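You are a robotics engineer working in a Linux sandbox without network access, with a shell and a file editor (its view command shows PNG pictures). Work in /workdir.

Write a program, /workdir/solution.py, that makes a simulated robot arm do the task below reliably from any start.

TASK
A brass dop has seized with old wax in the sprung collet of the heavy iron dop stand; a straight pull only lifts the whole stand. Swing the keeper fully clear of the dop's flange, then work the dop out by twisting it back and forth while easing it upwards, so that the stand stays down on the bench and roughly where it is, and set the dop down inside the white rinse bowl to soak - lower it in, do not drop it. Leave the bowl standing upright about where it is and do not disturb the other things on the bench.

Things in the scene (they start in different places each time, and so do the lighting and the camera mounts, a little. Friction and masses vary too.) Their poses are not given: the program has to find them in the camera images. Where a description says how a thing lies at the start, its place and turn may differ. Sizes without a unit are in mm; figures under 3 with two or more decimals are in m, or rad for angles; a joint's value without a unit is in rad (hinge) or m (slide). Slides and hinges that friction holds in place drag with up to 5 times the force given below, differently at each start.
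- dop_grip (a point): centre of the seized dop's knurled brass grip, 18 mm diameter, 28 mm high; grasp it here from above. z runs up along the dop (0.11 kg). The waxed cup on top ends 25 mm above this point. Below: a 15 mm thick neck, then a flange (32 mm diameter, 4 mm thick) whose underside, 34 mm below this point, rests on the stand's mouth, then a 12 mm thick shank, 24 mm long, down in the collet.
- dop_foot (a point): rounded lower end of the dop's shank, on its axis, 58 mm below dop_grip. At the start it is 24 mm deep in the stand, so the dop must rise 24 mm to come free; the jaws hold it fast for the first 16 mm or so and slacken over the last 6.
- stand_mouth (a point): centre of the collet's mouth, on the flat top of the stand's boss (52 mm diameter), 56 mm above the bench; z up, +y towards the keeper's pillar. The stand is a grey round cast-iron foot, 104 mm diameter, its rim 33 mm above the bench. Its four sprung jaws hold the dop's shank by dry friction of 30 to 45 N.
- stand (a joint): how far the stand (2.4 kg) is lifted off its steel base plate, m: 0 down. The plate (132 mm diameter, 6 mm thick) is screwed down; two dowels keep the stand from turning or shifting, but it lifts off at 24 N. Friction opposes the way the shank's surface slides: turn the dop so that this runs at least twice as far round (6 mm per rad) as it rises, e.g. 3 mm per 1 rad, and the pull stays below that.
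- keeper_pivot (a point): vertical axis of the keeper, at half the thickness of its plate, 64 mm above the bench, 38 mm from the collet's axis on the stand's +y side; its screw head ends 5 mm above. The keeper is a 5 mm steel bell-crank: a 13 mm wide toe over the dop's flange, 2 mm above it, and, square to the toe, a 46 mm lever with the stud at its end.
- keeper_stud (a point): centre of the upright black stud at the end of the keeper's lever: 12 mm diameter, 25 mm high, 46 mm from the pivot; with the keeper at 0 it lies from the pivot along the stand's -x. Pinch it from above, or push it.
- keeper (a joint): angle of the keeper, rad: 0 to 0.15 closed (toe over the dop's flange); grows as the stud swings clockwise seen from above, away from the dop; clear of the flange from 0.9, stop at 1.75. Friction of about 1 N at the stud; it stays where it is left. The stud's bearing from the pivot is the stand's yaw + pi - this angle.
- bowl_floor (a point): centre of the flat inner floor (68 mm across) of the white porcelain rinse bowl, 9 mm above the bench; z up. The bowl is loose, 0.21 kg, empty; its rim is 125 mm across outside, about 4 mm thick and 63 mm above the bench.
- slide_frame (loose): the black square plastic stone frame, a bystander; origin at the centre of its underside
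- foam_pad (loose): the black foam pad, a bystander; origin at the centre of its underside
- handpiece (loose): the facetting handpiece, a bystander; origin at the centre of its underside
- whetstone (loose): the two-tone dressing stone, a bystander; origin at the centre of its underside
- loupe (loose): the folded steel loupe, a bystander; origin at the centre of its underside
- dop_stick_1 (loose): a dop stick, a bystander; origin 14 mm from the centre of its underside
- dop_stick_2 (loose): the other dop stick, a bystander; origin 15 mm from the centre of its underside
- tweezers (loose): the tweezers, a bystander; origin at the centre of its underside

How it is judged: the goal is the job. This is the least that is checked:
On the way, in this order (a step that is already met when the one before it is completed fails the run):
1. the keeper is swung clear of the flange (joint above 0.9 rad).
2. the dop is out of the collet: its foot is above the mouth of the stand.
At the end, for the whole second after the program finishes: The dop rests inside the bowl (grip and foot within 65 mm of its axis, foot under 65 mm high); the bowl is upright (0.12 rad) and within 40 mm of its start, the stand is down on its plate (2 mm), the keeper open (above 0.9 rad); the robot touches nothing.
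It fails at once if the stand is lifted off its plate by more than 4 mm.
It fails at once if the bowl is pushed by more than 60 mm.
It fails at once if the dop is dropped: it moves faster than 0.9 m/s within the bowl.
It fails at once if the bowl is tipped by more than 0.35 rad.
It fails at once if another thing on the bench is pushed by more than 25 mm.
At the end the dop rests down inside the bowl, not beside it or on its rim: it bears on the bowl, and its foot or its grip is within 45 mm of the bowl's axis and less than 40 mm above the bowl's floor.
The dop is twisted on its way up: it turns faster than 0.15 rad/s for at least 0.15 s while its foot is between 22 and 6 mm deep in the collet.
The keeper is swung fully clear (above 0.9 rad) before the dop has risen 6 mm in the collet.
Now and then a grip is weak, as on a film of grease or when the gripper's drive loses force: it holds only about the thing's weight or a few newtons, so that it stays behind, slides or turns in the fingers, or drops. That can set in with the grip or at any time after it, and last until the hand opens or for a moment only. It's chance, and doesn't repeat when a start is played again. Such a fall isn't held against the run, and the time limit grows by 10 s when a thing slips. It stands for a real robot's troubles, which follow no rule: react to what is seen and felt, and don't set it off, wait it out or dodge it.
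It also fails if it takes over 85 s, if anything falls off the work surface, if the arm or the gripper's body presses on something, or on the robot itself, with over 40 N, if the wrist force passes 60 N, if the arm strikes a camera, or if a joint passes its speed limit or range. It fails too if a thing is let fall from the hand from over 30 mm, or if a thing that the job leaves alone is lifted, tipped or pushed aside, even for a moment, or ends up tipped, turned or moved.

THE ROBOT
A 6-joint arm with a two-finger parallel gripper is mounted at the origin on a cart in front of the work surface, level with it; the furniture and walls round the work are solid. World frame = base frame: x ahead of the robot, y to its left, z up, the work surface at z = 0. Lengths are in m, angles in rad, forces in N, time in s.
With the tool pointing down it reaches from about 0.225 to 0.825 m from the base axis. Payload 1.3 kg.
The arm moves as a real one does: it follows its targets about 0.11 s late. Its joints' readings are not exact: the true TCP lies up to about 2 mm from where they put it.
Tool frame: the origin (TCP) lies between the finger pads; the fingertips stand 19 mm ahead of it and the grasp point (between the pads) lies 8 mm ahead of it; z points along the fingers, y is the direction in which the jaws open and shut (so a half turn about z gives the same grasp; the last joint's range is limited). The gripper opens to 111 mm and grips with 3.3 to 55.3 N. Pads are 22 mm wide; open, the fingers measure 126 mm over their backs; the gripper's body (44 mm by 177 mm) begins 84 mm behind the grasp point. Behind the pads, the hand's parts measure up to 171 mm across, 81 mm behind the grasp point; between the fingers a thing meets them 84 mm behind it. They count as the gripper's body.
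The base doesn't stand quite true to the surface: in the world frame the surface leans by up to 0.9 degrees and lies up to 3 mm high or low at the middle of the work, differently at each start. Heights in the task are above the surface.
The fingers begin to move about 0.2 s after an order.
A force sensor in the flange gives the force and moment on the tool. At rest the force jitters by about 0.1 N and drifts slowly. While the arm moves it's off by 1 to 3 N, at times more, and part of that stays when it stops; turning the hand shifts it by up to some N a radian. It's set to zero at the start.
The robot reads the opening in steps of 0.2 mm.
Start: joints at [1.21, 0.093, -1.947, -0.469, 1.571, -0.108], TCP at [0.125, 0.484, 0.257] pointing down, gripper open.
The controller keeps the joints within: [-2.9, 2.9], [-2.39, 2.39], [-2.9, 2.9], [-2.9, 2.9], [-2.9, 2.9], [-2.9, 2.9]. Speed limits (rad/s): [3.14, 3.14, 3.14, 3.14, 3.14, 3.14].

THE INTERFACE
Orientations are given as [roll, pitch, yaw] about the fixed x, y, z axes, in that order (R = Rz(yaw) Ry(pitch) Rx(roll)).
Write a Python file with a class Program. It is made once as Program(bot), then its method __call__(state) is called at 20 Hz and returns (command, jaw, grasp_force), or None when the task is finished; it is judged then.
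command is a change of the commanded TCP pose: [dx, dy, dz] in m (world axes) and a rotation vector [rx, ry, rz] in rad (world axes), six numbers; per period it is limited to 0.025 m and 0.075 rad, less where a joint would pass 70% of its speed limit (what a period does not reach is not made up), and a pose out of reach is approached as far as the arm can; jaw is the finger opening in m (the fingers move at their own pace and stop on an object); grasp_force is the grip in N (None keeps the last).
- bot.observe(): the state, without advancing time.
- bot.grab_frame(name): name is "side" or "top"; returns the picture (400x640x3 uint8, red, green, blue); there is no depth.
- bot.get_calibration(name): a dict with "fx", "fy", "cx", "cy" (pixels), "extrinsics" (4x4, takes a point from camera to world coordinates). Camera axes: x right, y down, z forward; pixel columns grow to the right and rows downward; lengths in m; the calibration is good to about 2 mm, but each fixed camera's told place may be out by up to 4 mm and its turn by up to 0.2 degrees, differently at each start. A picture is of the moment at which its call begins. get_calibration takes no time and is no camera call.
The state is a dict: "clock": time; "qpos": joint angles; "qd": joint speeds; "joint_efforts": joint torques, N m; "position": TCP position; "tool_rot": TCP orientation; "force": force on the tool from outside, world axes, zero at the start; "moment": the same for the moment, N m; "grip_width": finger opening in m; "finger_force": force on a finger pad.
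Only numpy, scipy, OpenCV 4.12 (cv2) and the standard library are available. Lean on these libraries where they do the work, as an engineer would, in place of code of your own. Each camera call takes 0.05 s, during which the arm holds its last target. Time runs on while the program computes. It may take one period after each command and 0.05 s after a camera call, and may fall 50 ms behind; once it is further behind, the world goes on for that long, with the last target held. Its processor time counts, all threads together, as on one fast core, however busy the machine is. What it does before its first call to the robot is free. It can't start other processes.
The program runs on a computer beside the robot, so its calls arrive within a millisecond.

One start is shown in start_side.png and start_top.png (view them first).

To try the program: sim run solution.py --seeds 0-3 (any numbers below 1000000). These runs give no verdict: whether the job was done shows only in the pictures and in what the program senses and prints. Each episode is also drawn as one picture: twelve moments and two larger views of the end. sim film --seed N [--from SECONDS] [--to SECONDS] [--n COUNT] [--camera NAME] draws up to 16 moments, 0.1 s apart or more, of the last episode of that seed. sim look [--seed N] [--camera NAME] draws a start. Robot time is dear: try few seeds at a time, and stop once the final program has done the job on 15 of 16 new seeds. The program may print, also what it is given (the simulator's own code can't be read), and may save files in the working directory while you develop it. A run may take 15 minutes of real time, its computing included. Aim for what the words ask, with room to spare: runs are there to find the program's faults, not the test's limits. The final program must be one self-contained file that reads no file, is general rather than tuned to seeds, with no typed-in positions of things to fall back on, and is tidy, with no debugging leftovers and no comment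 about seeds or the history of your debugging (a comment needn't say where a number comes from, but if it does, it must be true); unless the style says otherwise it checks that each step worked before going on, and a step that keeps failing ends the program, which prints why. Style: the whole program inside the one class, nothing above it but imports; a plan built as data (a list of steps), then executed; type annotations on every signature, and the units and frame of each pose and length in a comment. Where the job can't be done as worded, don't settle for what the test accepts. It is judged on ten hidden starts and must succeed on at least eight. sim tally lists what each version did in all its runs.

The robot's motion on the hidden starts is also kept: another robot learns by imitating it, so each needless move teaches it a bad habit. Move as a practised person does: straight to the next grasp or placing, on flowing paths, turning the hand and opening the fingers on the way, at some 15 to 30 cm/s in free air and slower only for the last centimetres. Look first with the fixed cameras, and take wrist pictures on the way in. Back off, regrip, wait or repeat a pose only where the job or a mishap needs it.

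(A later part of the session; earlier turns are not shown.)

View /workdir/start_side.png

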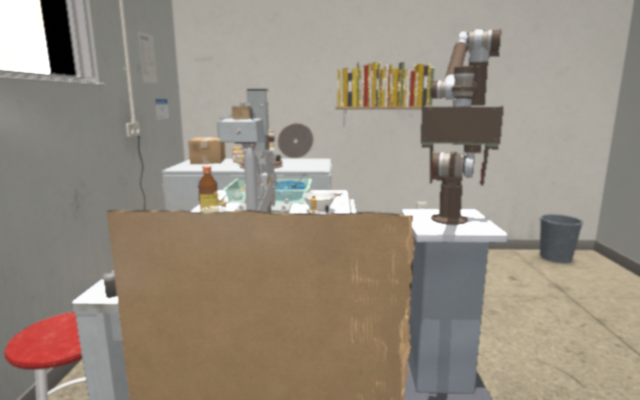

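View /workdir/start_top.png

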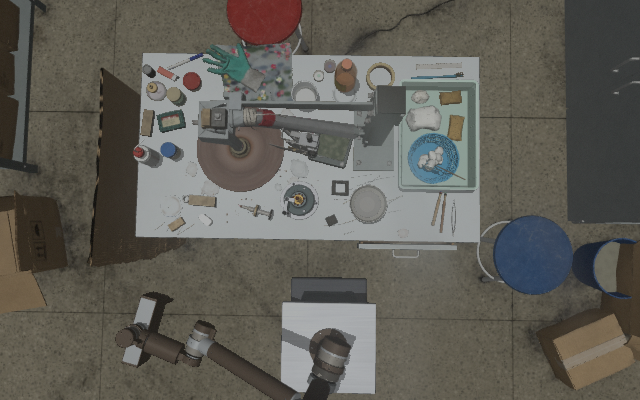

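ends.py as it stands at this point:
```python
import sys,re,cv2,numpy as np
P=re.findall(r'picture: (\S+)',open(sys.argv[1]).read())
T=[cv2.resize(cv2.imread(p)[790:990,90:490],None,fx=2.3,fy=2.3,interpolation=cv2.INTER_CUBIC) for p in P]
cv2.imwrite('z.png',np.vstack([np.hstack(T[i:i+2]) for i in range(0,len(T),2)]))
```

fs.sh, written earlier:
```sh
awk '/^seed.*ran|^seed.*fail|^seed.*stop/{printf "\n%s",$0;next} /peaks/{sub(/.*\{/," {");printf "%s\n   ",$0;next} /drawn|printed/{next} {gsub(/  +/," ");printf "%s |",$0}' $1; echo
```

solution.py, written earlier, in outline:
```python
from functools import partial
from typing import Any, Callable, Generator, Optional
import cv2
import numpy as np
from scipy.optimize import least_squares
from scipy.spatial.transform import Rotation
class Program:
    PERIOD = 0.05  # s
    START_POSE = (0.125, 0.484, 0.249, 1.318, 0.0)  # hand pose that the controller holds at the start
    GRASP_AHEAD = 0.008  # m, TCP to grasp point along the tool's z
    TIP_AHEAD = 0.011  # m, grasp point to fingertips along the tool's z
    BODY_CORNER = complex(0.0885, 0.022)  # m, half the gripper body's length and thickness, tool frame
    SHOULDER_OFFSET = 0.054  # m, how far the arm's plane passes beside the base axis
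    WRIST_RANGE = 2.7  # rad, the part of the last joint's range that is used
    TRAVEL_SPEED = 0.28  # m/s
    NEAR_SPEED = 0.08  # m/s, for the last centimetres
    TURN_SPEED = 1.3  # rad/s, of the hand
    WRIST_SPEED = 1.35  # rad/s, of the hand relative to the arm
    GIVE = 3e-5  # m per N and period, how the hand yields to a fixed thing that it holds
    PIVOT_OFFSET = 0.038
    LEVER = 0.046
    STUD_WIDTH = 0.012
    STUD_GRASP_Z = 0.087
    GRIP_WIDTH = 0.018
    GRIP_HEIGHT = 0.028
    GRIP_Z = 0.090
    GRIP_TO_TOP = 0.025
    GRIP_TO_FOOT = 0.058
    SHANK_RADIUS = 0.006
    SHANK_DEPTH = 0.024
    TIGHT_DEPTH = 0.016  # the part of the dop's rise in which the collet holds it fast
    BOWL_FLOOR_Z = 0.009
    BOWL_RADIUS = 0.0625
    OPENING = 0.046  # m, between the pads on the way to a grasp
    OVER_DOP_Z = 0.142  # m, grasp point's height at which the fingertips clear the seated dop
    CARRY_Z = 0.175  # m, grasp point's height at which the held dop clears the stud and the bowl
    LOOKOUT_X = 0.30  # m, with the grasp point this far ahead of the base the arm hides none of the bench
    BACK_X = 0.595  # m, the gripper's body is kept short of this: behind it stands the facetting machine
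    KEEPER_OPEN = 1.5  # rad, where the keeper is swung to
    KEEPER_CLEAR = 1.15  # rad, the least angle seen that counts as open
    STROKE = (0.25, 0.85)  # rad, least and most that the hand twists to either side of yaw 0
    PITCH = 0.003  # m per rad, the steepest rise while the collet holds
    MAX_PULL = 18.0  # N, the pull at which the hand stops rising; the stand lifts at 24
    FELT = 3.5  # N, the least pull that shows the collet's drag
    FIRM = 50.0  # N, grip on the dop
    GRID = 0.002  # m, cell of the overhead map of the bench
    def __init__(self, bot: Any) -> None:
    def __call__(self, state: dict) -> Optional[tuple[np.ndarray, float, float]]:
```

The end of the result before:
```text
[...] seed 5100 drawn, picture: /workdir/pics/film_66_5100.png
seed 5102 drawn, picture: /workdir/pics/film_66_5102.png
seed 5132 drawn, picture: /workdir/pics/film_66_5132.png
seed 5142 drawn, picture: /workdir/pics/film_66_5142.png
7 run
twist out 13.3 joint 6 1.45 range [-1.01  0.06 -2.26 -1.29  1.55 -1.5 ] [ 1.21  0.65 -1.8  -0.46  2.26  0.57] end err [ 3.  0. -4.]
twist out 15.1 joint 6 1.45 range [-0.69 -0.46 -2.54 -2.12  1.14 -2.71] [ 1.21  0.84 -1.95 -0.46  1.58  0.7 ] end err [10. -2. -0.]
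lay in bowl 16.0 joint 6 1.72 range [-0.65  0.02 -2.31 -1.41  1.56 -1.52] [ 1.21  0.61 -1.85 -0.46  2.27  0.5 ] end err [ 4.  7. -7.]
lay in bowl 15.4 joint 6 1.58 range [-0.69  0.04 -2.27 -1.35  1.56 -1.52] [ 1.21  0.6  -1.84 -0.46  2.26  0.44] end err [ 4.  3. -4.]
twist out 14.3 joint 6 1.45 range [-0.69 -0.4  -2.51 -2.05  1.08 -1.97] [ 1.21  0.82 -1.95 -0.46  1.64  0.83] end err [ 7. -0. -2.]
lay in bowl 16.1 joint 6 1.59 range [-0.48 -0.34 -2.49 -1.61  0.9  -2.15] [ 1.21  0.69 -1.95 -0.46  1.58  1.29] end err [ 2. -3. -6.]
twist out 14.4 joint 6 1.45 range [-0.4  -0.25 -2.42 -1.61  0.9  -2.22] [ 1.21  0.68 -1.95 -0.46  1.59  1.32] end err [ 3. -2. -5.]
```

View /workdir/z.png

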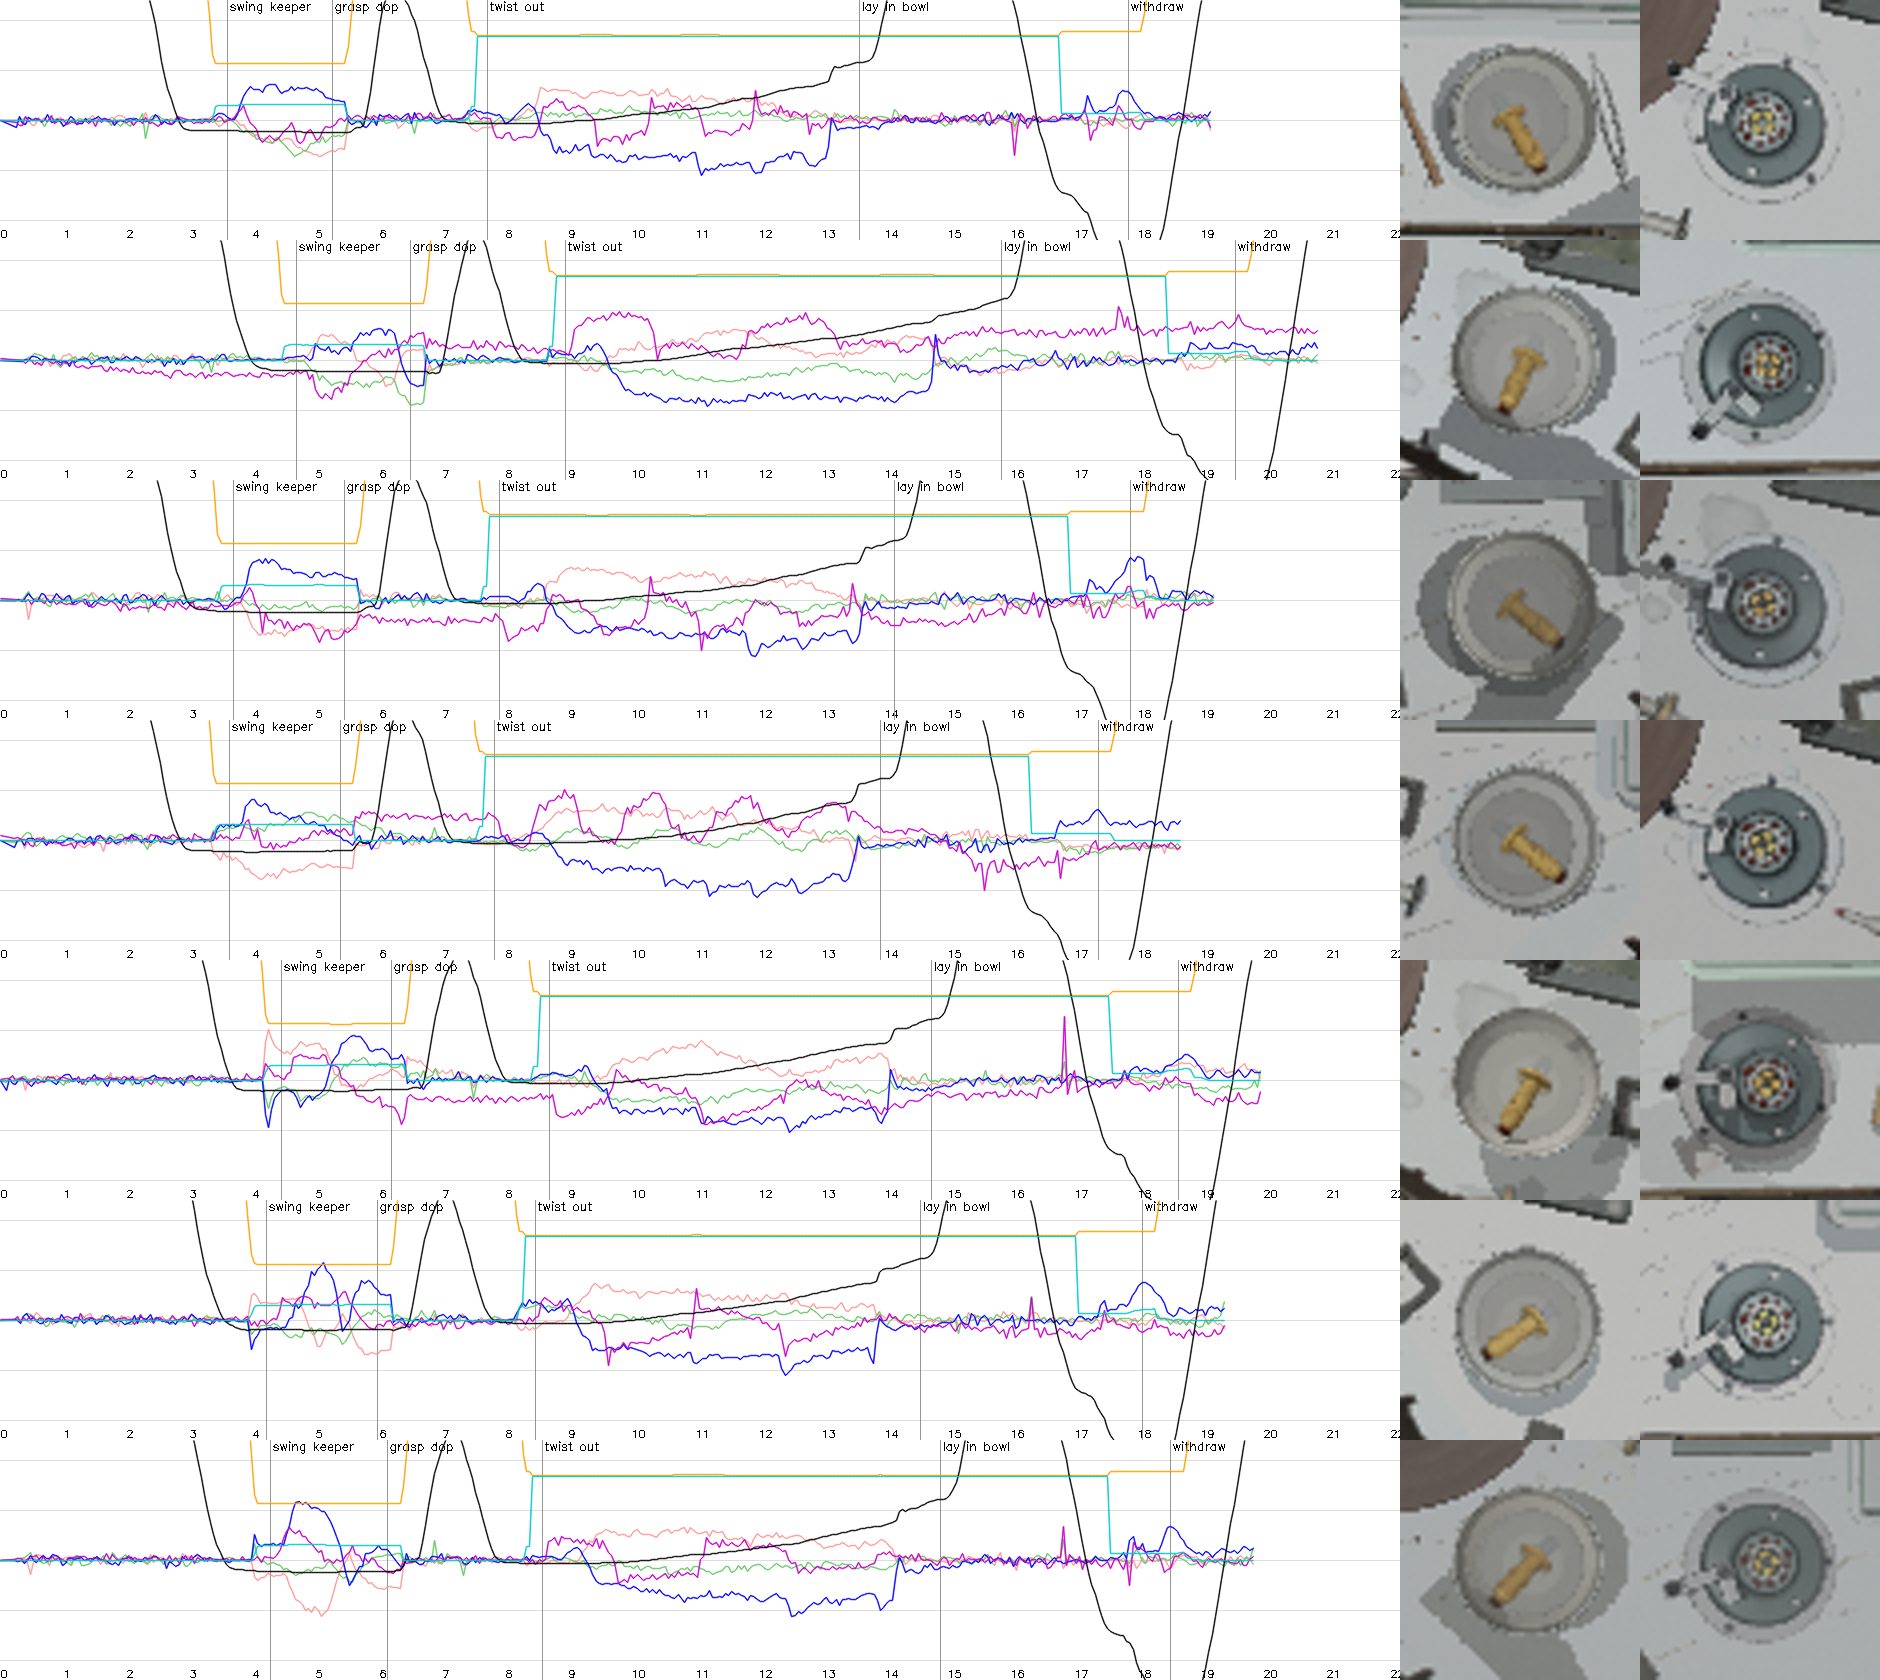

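```bash
cd /workdir; sim run solution.py --seeds 7000-7007 > fin1.txt; sh fs.sh fin1.txt; python3 ends.py fin1.txt; cp z.png z1.png
```

View /workdir/z1.png

```text

seed 7000: ran (21.02 s, 0.27 s of it while the program computed) {'wrist_N': 14.22, 'joint_speed': 0.46}
    0.0 s survey: found | 4.3 s pinch stud: held | 6.1 s swing keeper: open | 8.6 s grasp dop: held | 14.7 s twist out: free | 18.3 s lay in bowl: down | 19.7 s withdraw: dop in bowl |
seed 7001: ran (20.97 s, 0.12 s of it while the program computed) {'wrist_N': 10.23, 'joint_speed': 0.55}
    0.0 s survey: found | 3.1 s pinch stud: held | 4.8 s swing keeper: open | 7.3 s grasp dop: held | 13.8 s twist out: free | 18.3 s lay in bowl: down | 19.6 s withdraw: dop in bowl |
seed 7002: ran (23.14 s, 0.09 s of it while the program computed) {'wrist_N': 22.99, 'joint_speed': 0.46}
    0.0 s survey: found | 3.2 s pinch stud: held | 5.0 s swing keeper: open | 7.5 s grasp dop: held | 10.1 s twist out: grip slips | 11.5 s grasp dop: held | 17.0 s twist out: free | 20.4 s lay in bowl: down | 21.8 s withdraw: dop in bowl |
seed 7003: ran (21.07 s, 0.12 s of it while the program computed) {'wrist_N': 12.09, 'joint_speed': 0.53}
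    0.0 s survey: found | 4.3 s pinch stud: held | 6.0 s swing keeper: open | 8.4 s grasp dop: held | 14.7 s twist out: free | 18.4 s lay in bowl: down | 19.7 s withdraw: dop in bowl |
seed 7004: ran (21.13 s, 0.08 s of it while the program computed) {'wrist_N': 14.96, 'joint_speed': 0.49}
    0.0 s survey: found | 4.0 s pinch stud: held | 5.8 s swing keeper: open | 8.3 s grasp dop: held | 14.6 s twist out: free | 18.4 s lay in bowl: down | 19.8 s withdraw: dop in bowl |
seed 7005: ran (20.48 s, 0.13 s of it while the program computed) {'wrist_N': 17.63, 'joint_speed': 0.46}
    0.0 s survey: found | 3.9 s pinch stud: held | 5.8 s swing keeper: open | 8.2 s grasp dop: held | 14.2 s twist out: free | 17.8 s lay in bowl: down | 19.1 s withdraw: dop in bowl |
seed 7006: ran (21.54 s, 0.14 s of it while the program computed) {'wrist_N': 10.83, 'joint_speed': 0.53}
    0.0 s survey: found | 3.0 s pinch stud: held | 4.6 s swing keeper: open | 7.1 s grasp dop: held | 7.3 s twist out: grip slips | 8.6 s grasp dop: held | 14.8 s twist out: free | 18.8 s lay in bowl: down | 20.2 s withdraw: dop in bowl |
seed 7007: ran (21.37 s, 0.12 s of it while the program computed) {'wrist_N': 13.11, 'joint_speed': 0.46}
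    0.0 s survey: found | 4.3 s pinch stud: held | 6.1 s swing keeper: open | 8.6 s grasp dop: held | 15.0 s twist out: free | 18.7 s lay in bowl: down | 20.0 s withdraw: dop in bowl |8 run |
```

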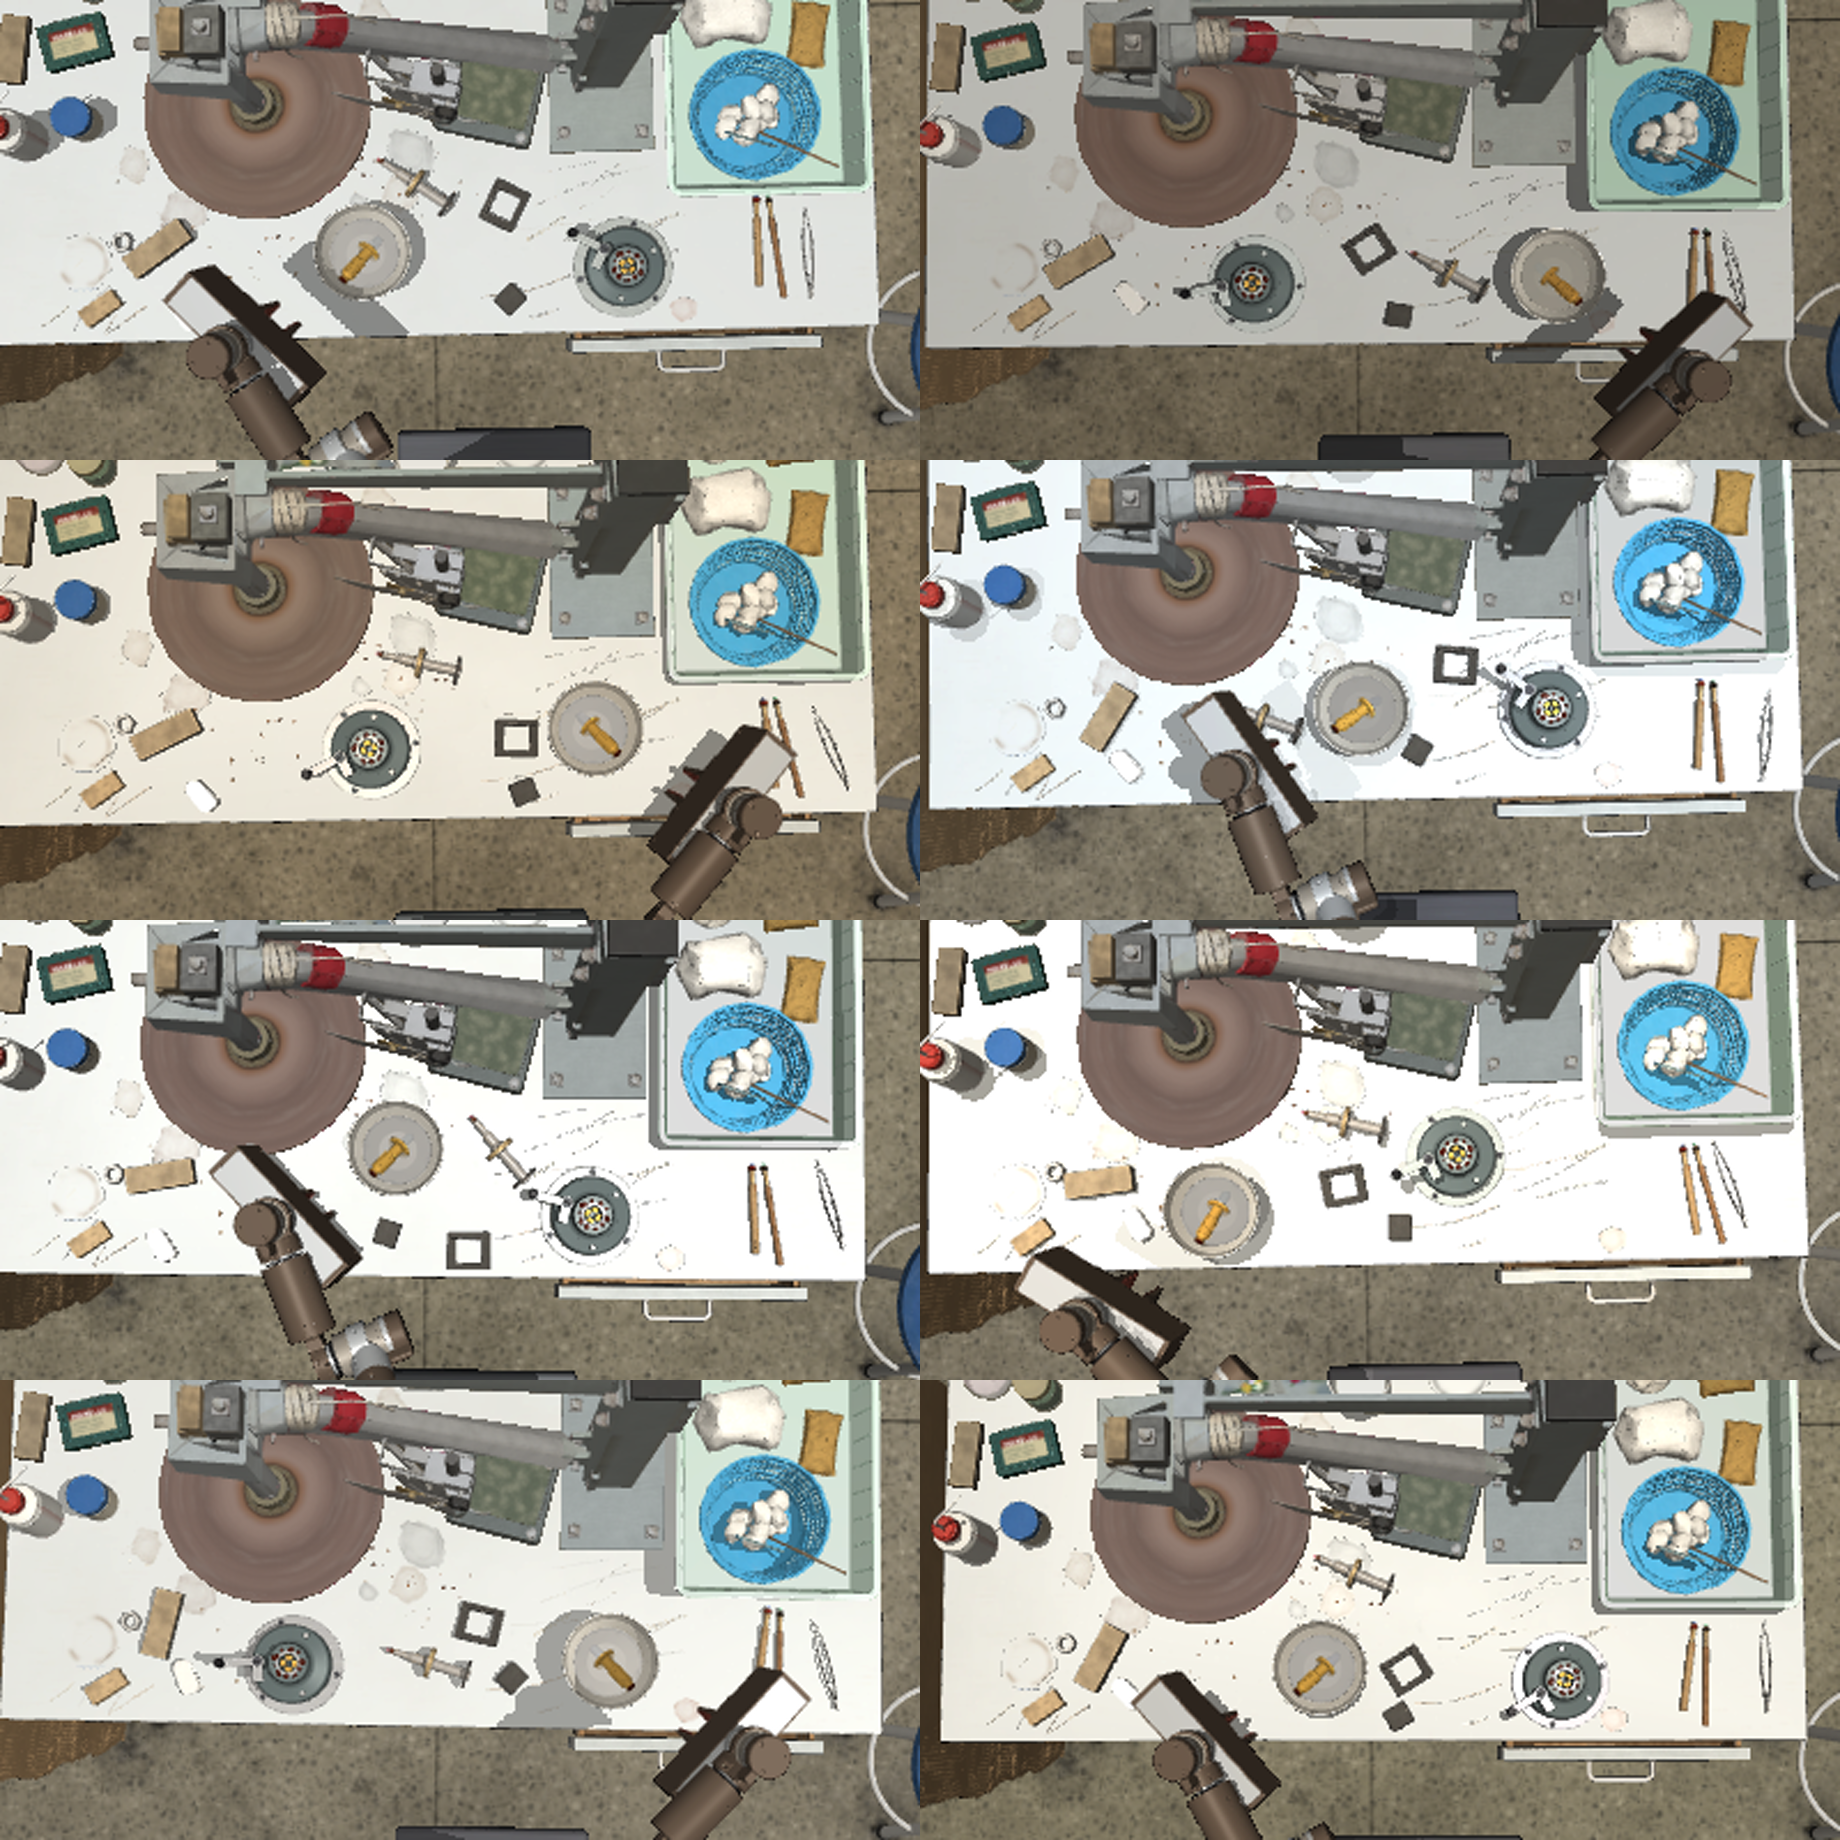

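```bash
cd /workdir; sim run solution.py --seeds 7008-7015 > fin2.txt; sh fs.sh fin2.txt; python3 ends.py fin2.txt; sim tally solution.py | tail -20
cat > by.py <<'E'
import pickle,glob,numpy as np,cv2
from solution import Program
T=[]
for f in sorted(glob.glob('data/r*.pkl'))[-7:]:
    d=pickle.load(open(f,'rb'));p=Program(None);p.camera=d['cam'];e=[im for n,im in d['P'] if n=='end'][0];g=p.bench_grid()
    T.append((abs(p.sample(e,g,0)-p.sample(d['P'][0][1],g,0))*3).clip(0,255).astype('u1')[::-1,::-1])
cv2.imwrite('z2.png',np.vstack([np.hstack(x) for x in (T[:2],T[2:4],T[4:6],[T[6],T[6]*0])]))
E
python3 by.py
```

View /workdir/z.png

View /workdir/z2.png

```text

seed 7008: ran (20.43 s, 0.13 s of it while the program computed) {'wrist_N': 18.37, 'joint_speed': 0.48}
    0.0 s survey: found | 3.3 s pinch stud: held | 5.0 s swing keeper: open | 7.5 s grasp dop: held | 13.7 s twist out: free | 17.7 s lay in bowl: down | 19.1 s withdraw: dop in bowl |
seed 7009: ran (21.91 s, 0.11 s of it while the program computed) {'wrist_N': 11.26, 'joint_speed': 0.46}
    0.0 s survey: found | 4.5 s pinch stud: held | 6.3 s swing keeper: open | 8.8 s grasp dop: held | 15.1 s twist out: free | 19.2 s lay in bowl: down | 20.6 s withdraw: dop in bowl |
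seed 7010: ran (20.17 s, 0.12 s of it while the program computed) {'wrist_N': 17.01, 'joint_speed': 0.53}
    0.0 s survey: found | 3.2 s pinch stud: held | 5.0 s swing keeper: open | 7.4 s grasp dop: held | 13.6 s twist out: free | 17.5 s lay in bowl: down | 18.8 s withdraw: dop in bowl |
seed 7011: ran (22.1 s, 0.2 s of it while the program computed) {'wrist_N': 13.72, 'joint_speed': 0.53}
    0.0 s survey: found | 4.2 s pinch stud: held | 6.0 s swing keeper: open | 8.5 s grasp dop: held | 15.2 s twist out: free | 19.4 s lay in bowl: down | 20.8 s withdraw: dop in bowl |
seed 7012: ran (19.79 s, 0.09 s of it while the program computed) {'wrist_N': 10.29, 'joint_speed': 0.52}
    0.0 s survey: found | 3.2 s pinch stud: held | 4.9 s swing keeper: open | 7.4 s grasp dop: held | 13.9 s twist out: free | 17.1 s lay in bowl: down | 18.4 s withdraw: dop in bowl |
seed 7013: ran (21.25 s) {'wrist_N': 24.09, 'joint_speed': 0.52}
    0.0 s survey: found | 4.0 s pinch stud: held | 5.8 s swing keeper: open | 8.3 s grasp dop: held | 14.6 s twist out: free | 18.6 s lay in bowl: down | 19.9 s withdraw: dop in bowl |
seed 7014: ran (21.93 s, 0.08 s of it while the program computed) {'wrist_N': 11.08, 'joint_speed': 0.51}
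    0.0 s survey: found | 4.2 s pinch stud: held | 5.9 s swing keeper: open | 8.4 s grasp dop: held | 14.8 s twist out: free | 19.2 s lay in bowl: down | 20.6 s withdraw: dop in bowl |
seed 7015: ran (24.05 s) {'wrist_N': 12.69, 'joint_speed': 0.46}
    0.0 s survey: found | 4.5 s pinch stud: held | 6.2 s swing keeper: open | 8.7 s grasp dop: held | 8.8 s twist out: grip slips | 10.2 s grasp dop: held | 16.6 s twist out: free | 21.4 s lay in bowl: down | 22.7 s withdraw: dop in bowl |8 run |
versions 1-9: 31 runs
version 10, dev.py: 2 runs, on seeds 12-13; peak wrist force 25 N, highest fall 96 mm, largest shift of a thing to be left alone 33 mm
version 11, dev.py: 1 runs, on seeds 10; peak wrist force 12 N, highest fall 0 mm, largest shift of a thing to be left alone 7 mm
version 12, dev.py: 1 runs, on seeds 11; peak wrist force 13 N, highest fall 13 mm, largest shift of a thing to be left alone 3 mm
version 13, dev.py: 1 runs, on seeds 12; peak wrist force 25 N, highest fall 90 mm, largest shift of a thing to be left alone 1 mm
version 14, dev.py: 4 runs, on seeds 100-103; peak wrist force 15 N, highest fall 0 mm, largest shift of a thing to be left alone 7 mm
version 15, dev.py: 1 runs, on seeds 103; peak wrist force 13 N, highest fall 0 mm, largest shift of a thing to be left alone 7 mm
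version 16, dev.py: 1 runs, on seeds 100; peak wrist force 12 N, highest fall 0 mm, largest shift of a thing to be left alone 5 mm
version 17, solution.py: 8 runs, on seeds 2000-2007; peak wrist force 18 N, highest fall 0 mm, largest shift of a thing to be left alone 8 mm
version 18, dev.py: 1 runs, on seeds 2006; peak wrist force 10 N, highest fall 0 mm, largest shift of a thing to be left alone 5 mm
version 19, solution.py: 8 runs, on seeds 3000-3007; peak wrist force 24 N, highest fall 0 mm, largest shift of a thing to be left alone 6 mm
version 20, dev.py: 7 runs, on seeds 3001,5006,5063,5100,5102,5132,5142; peak wrist force 15 N, highest fall 0 mm, largest shift of a thing to be left alone 7 mm
version 21, solution.py as it stands: 16 runs, on seeds 7000-7015; peak wrist force 24 N, highest fall 0 mm, largest shift of a thing to be left alone 6 mm
```

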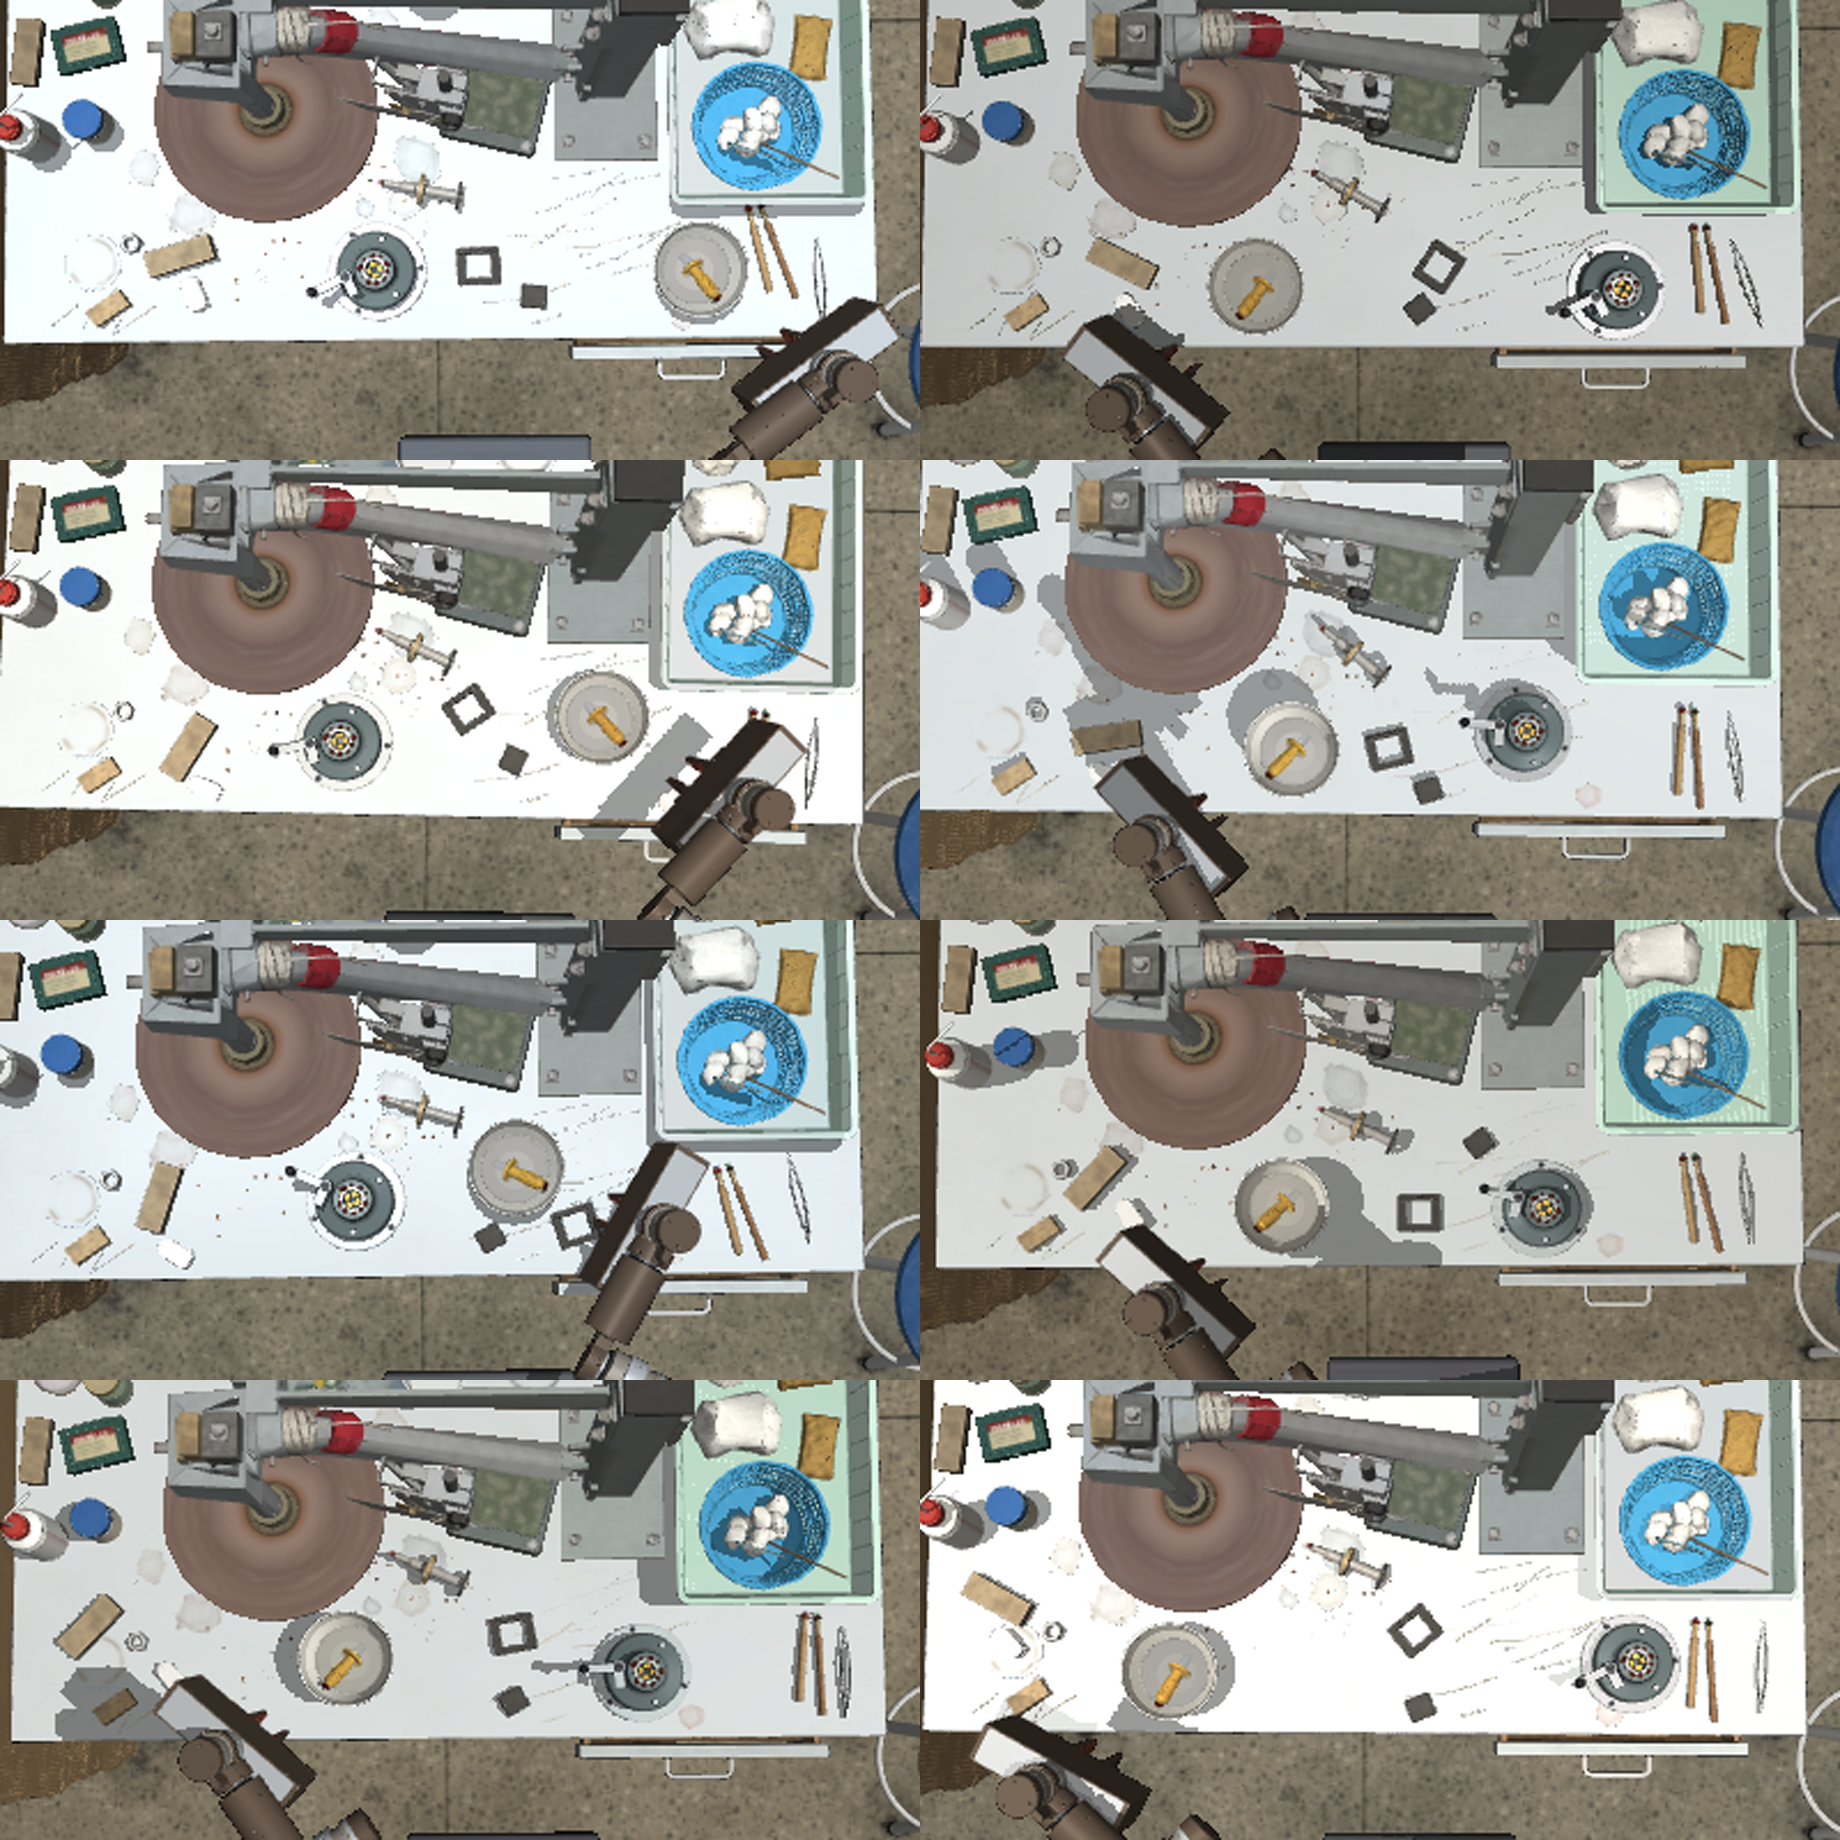

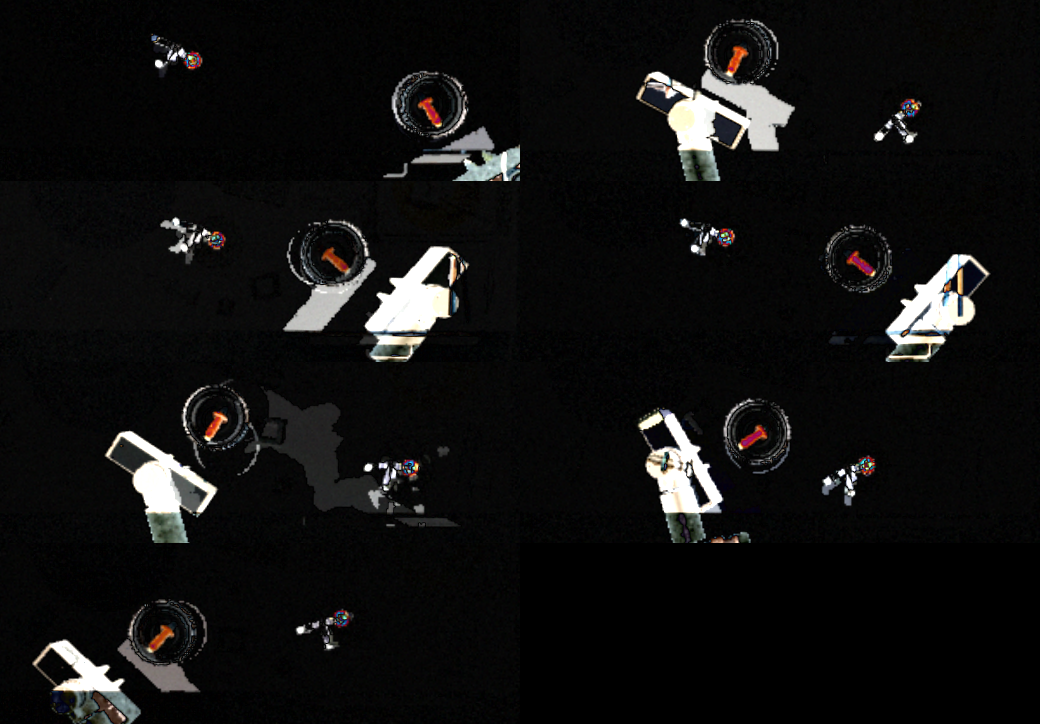

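```bash
cd /workdir; grep -nE "dbg|seed|pickle|lambda|open\(['\"]" solution.py; wc -l solution.py; python3 - <<'E'
import ast
t=ast.parse(open('solution.py').read());print([type(n).__name__ for n in t.body])
print([f.name for f in ast.walk(t) if isinstance(f,ast.FunctionDef) and (f.returns is None or any(a.annotation is None and a.arg!='self' for a in f.args.args))])
E
mkdir -p dev && mv *.txt *.sh data old scan.npy z*.png dev/ && for f in *.py; do [ $f = solution.py ] || mv $f dev/; done; ls
```

```text
626 solution.py
['ImportFrom', 'ImportFrom', 'Import', 'Import', 'ImportFrom', 'ImportFrom', 'ClassDef']
[]
dev
pics
solution.py
start_side.png
start_top.png
```

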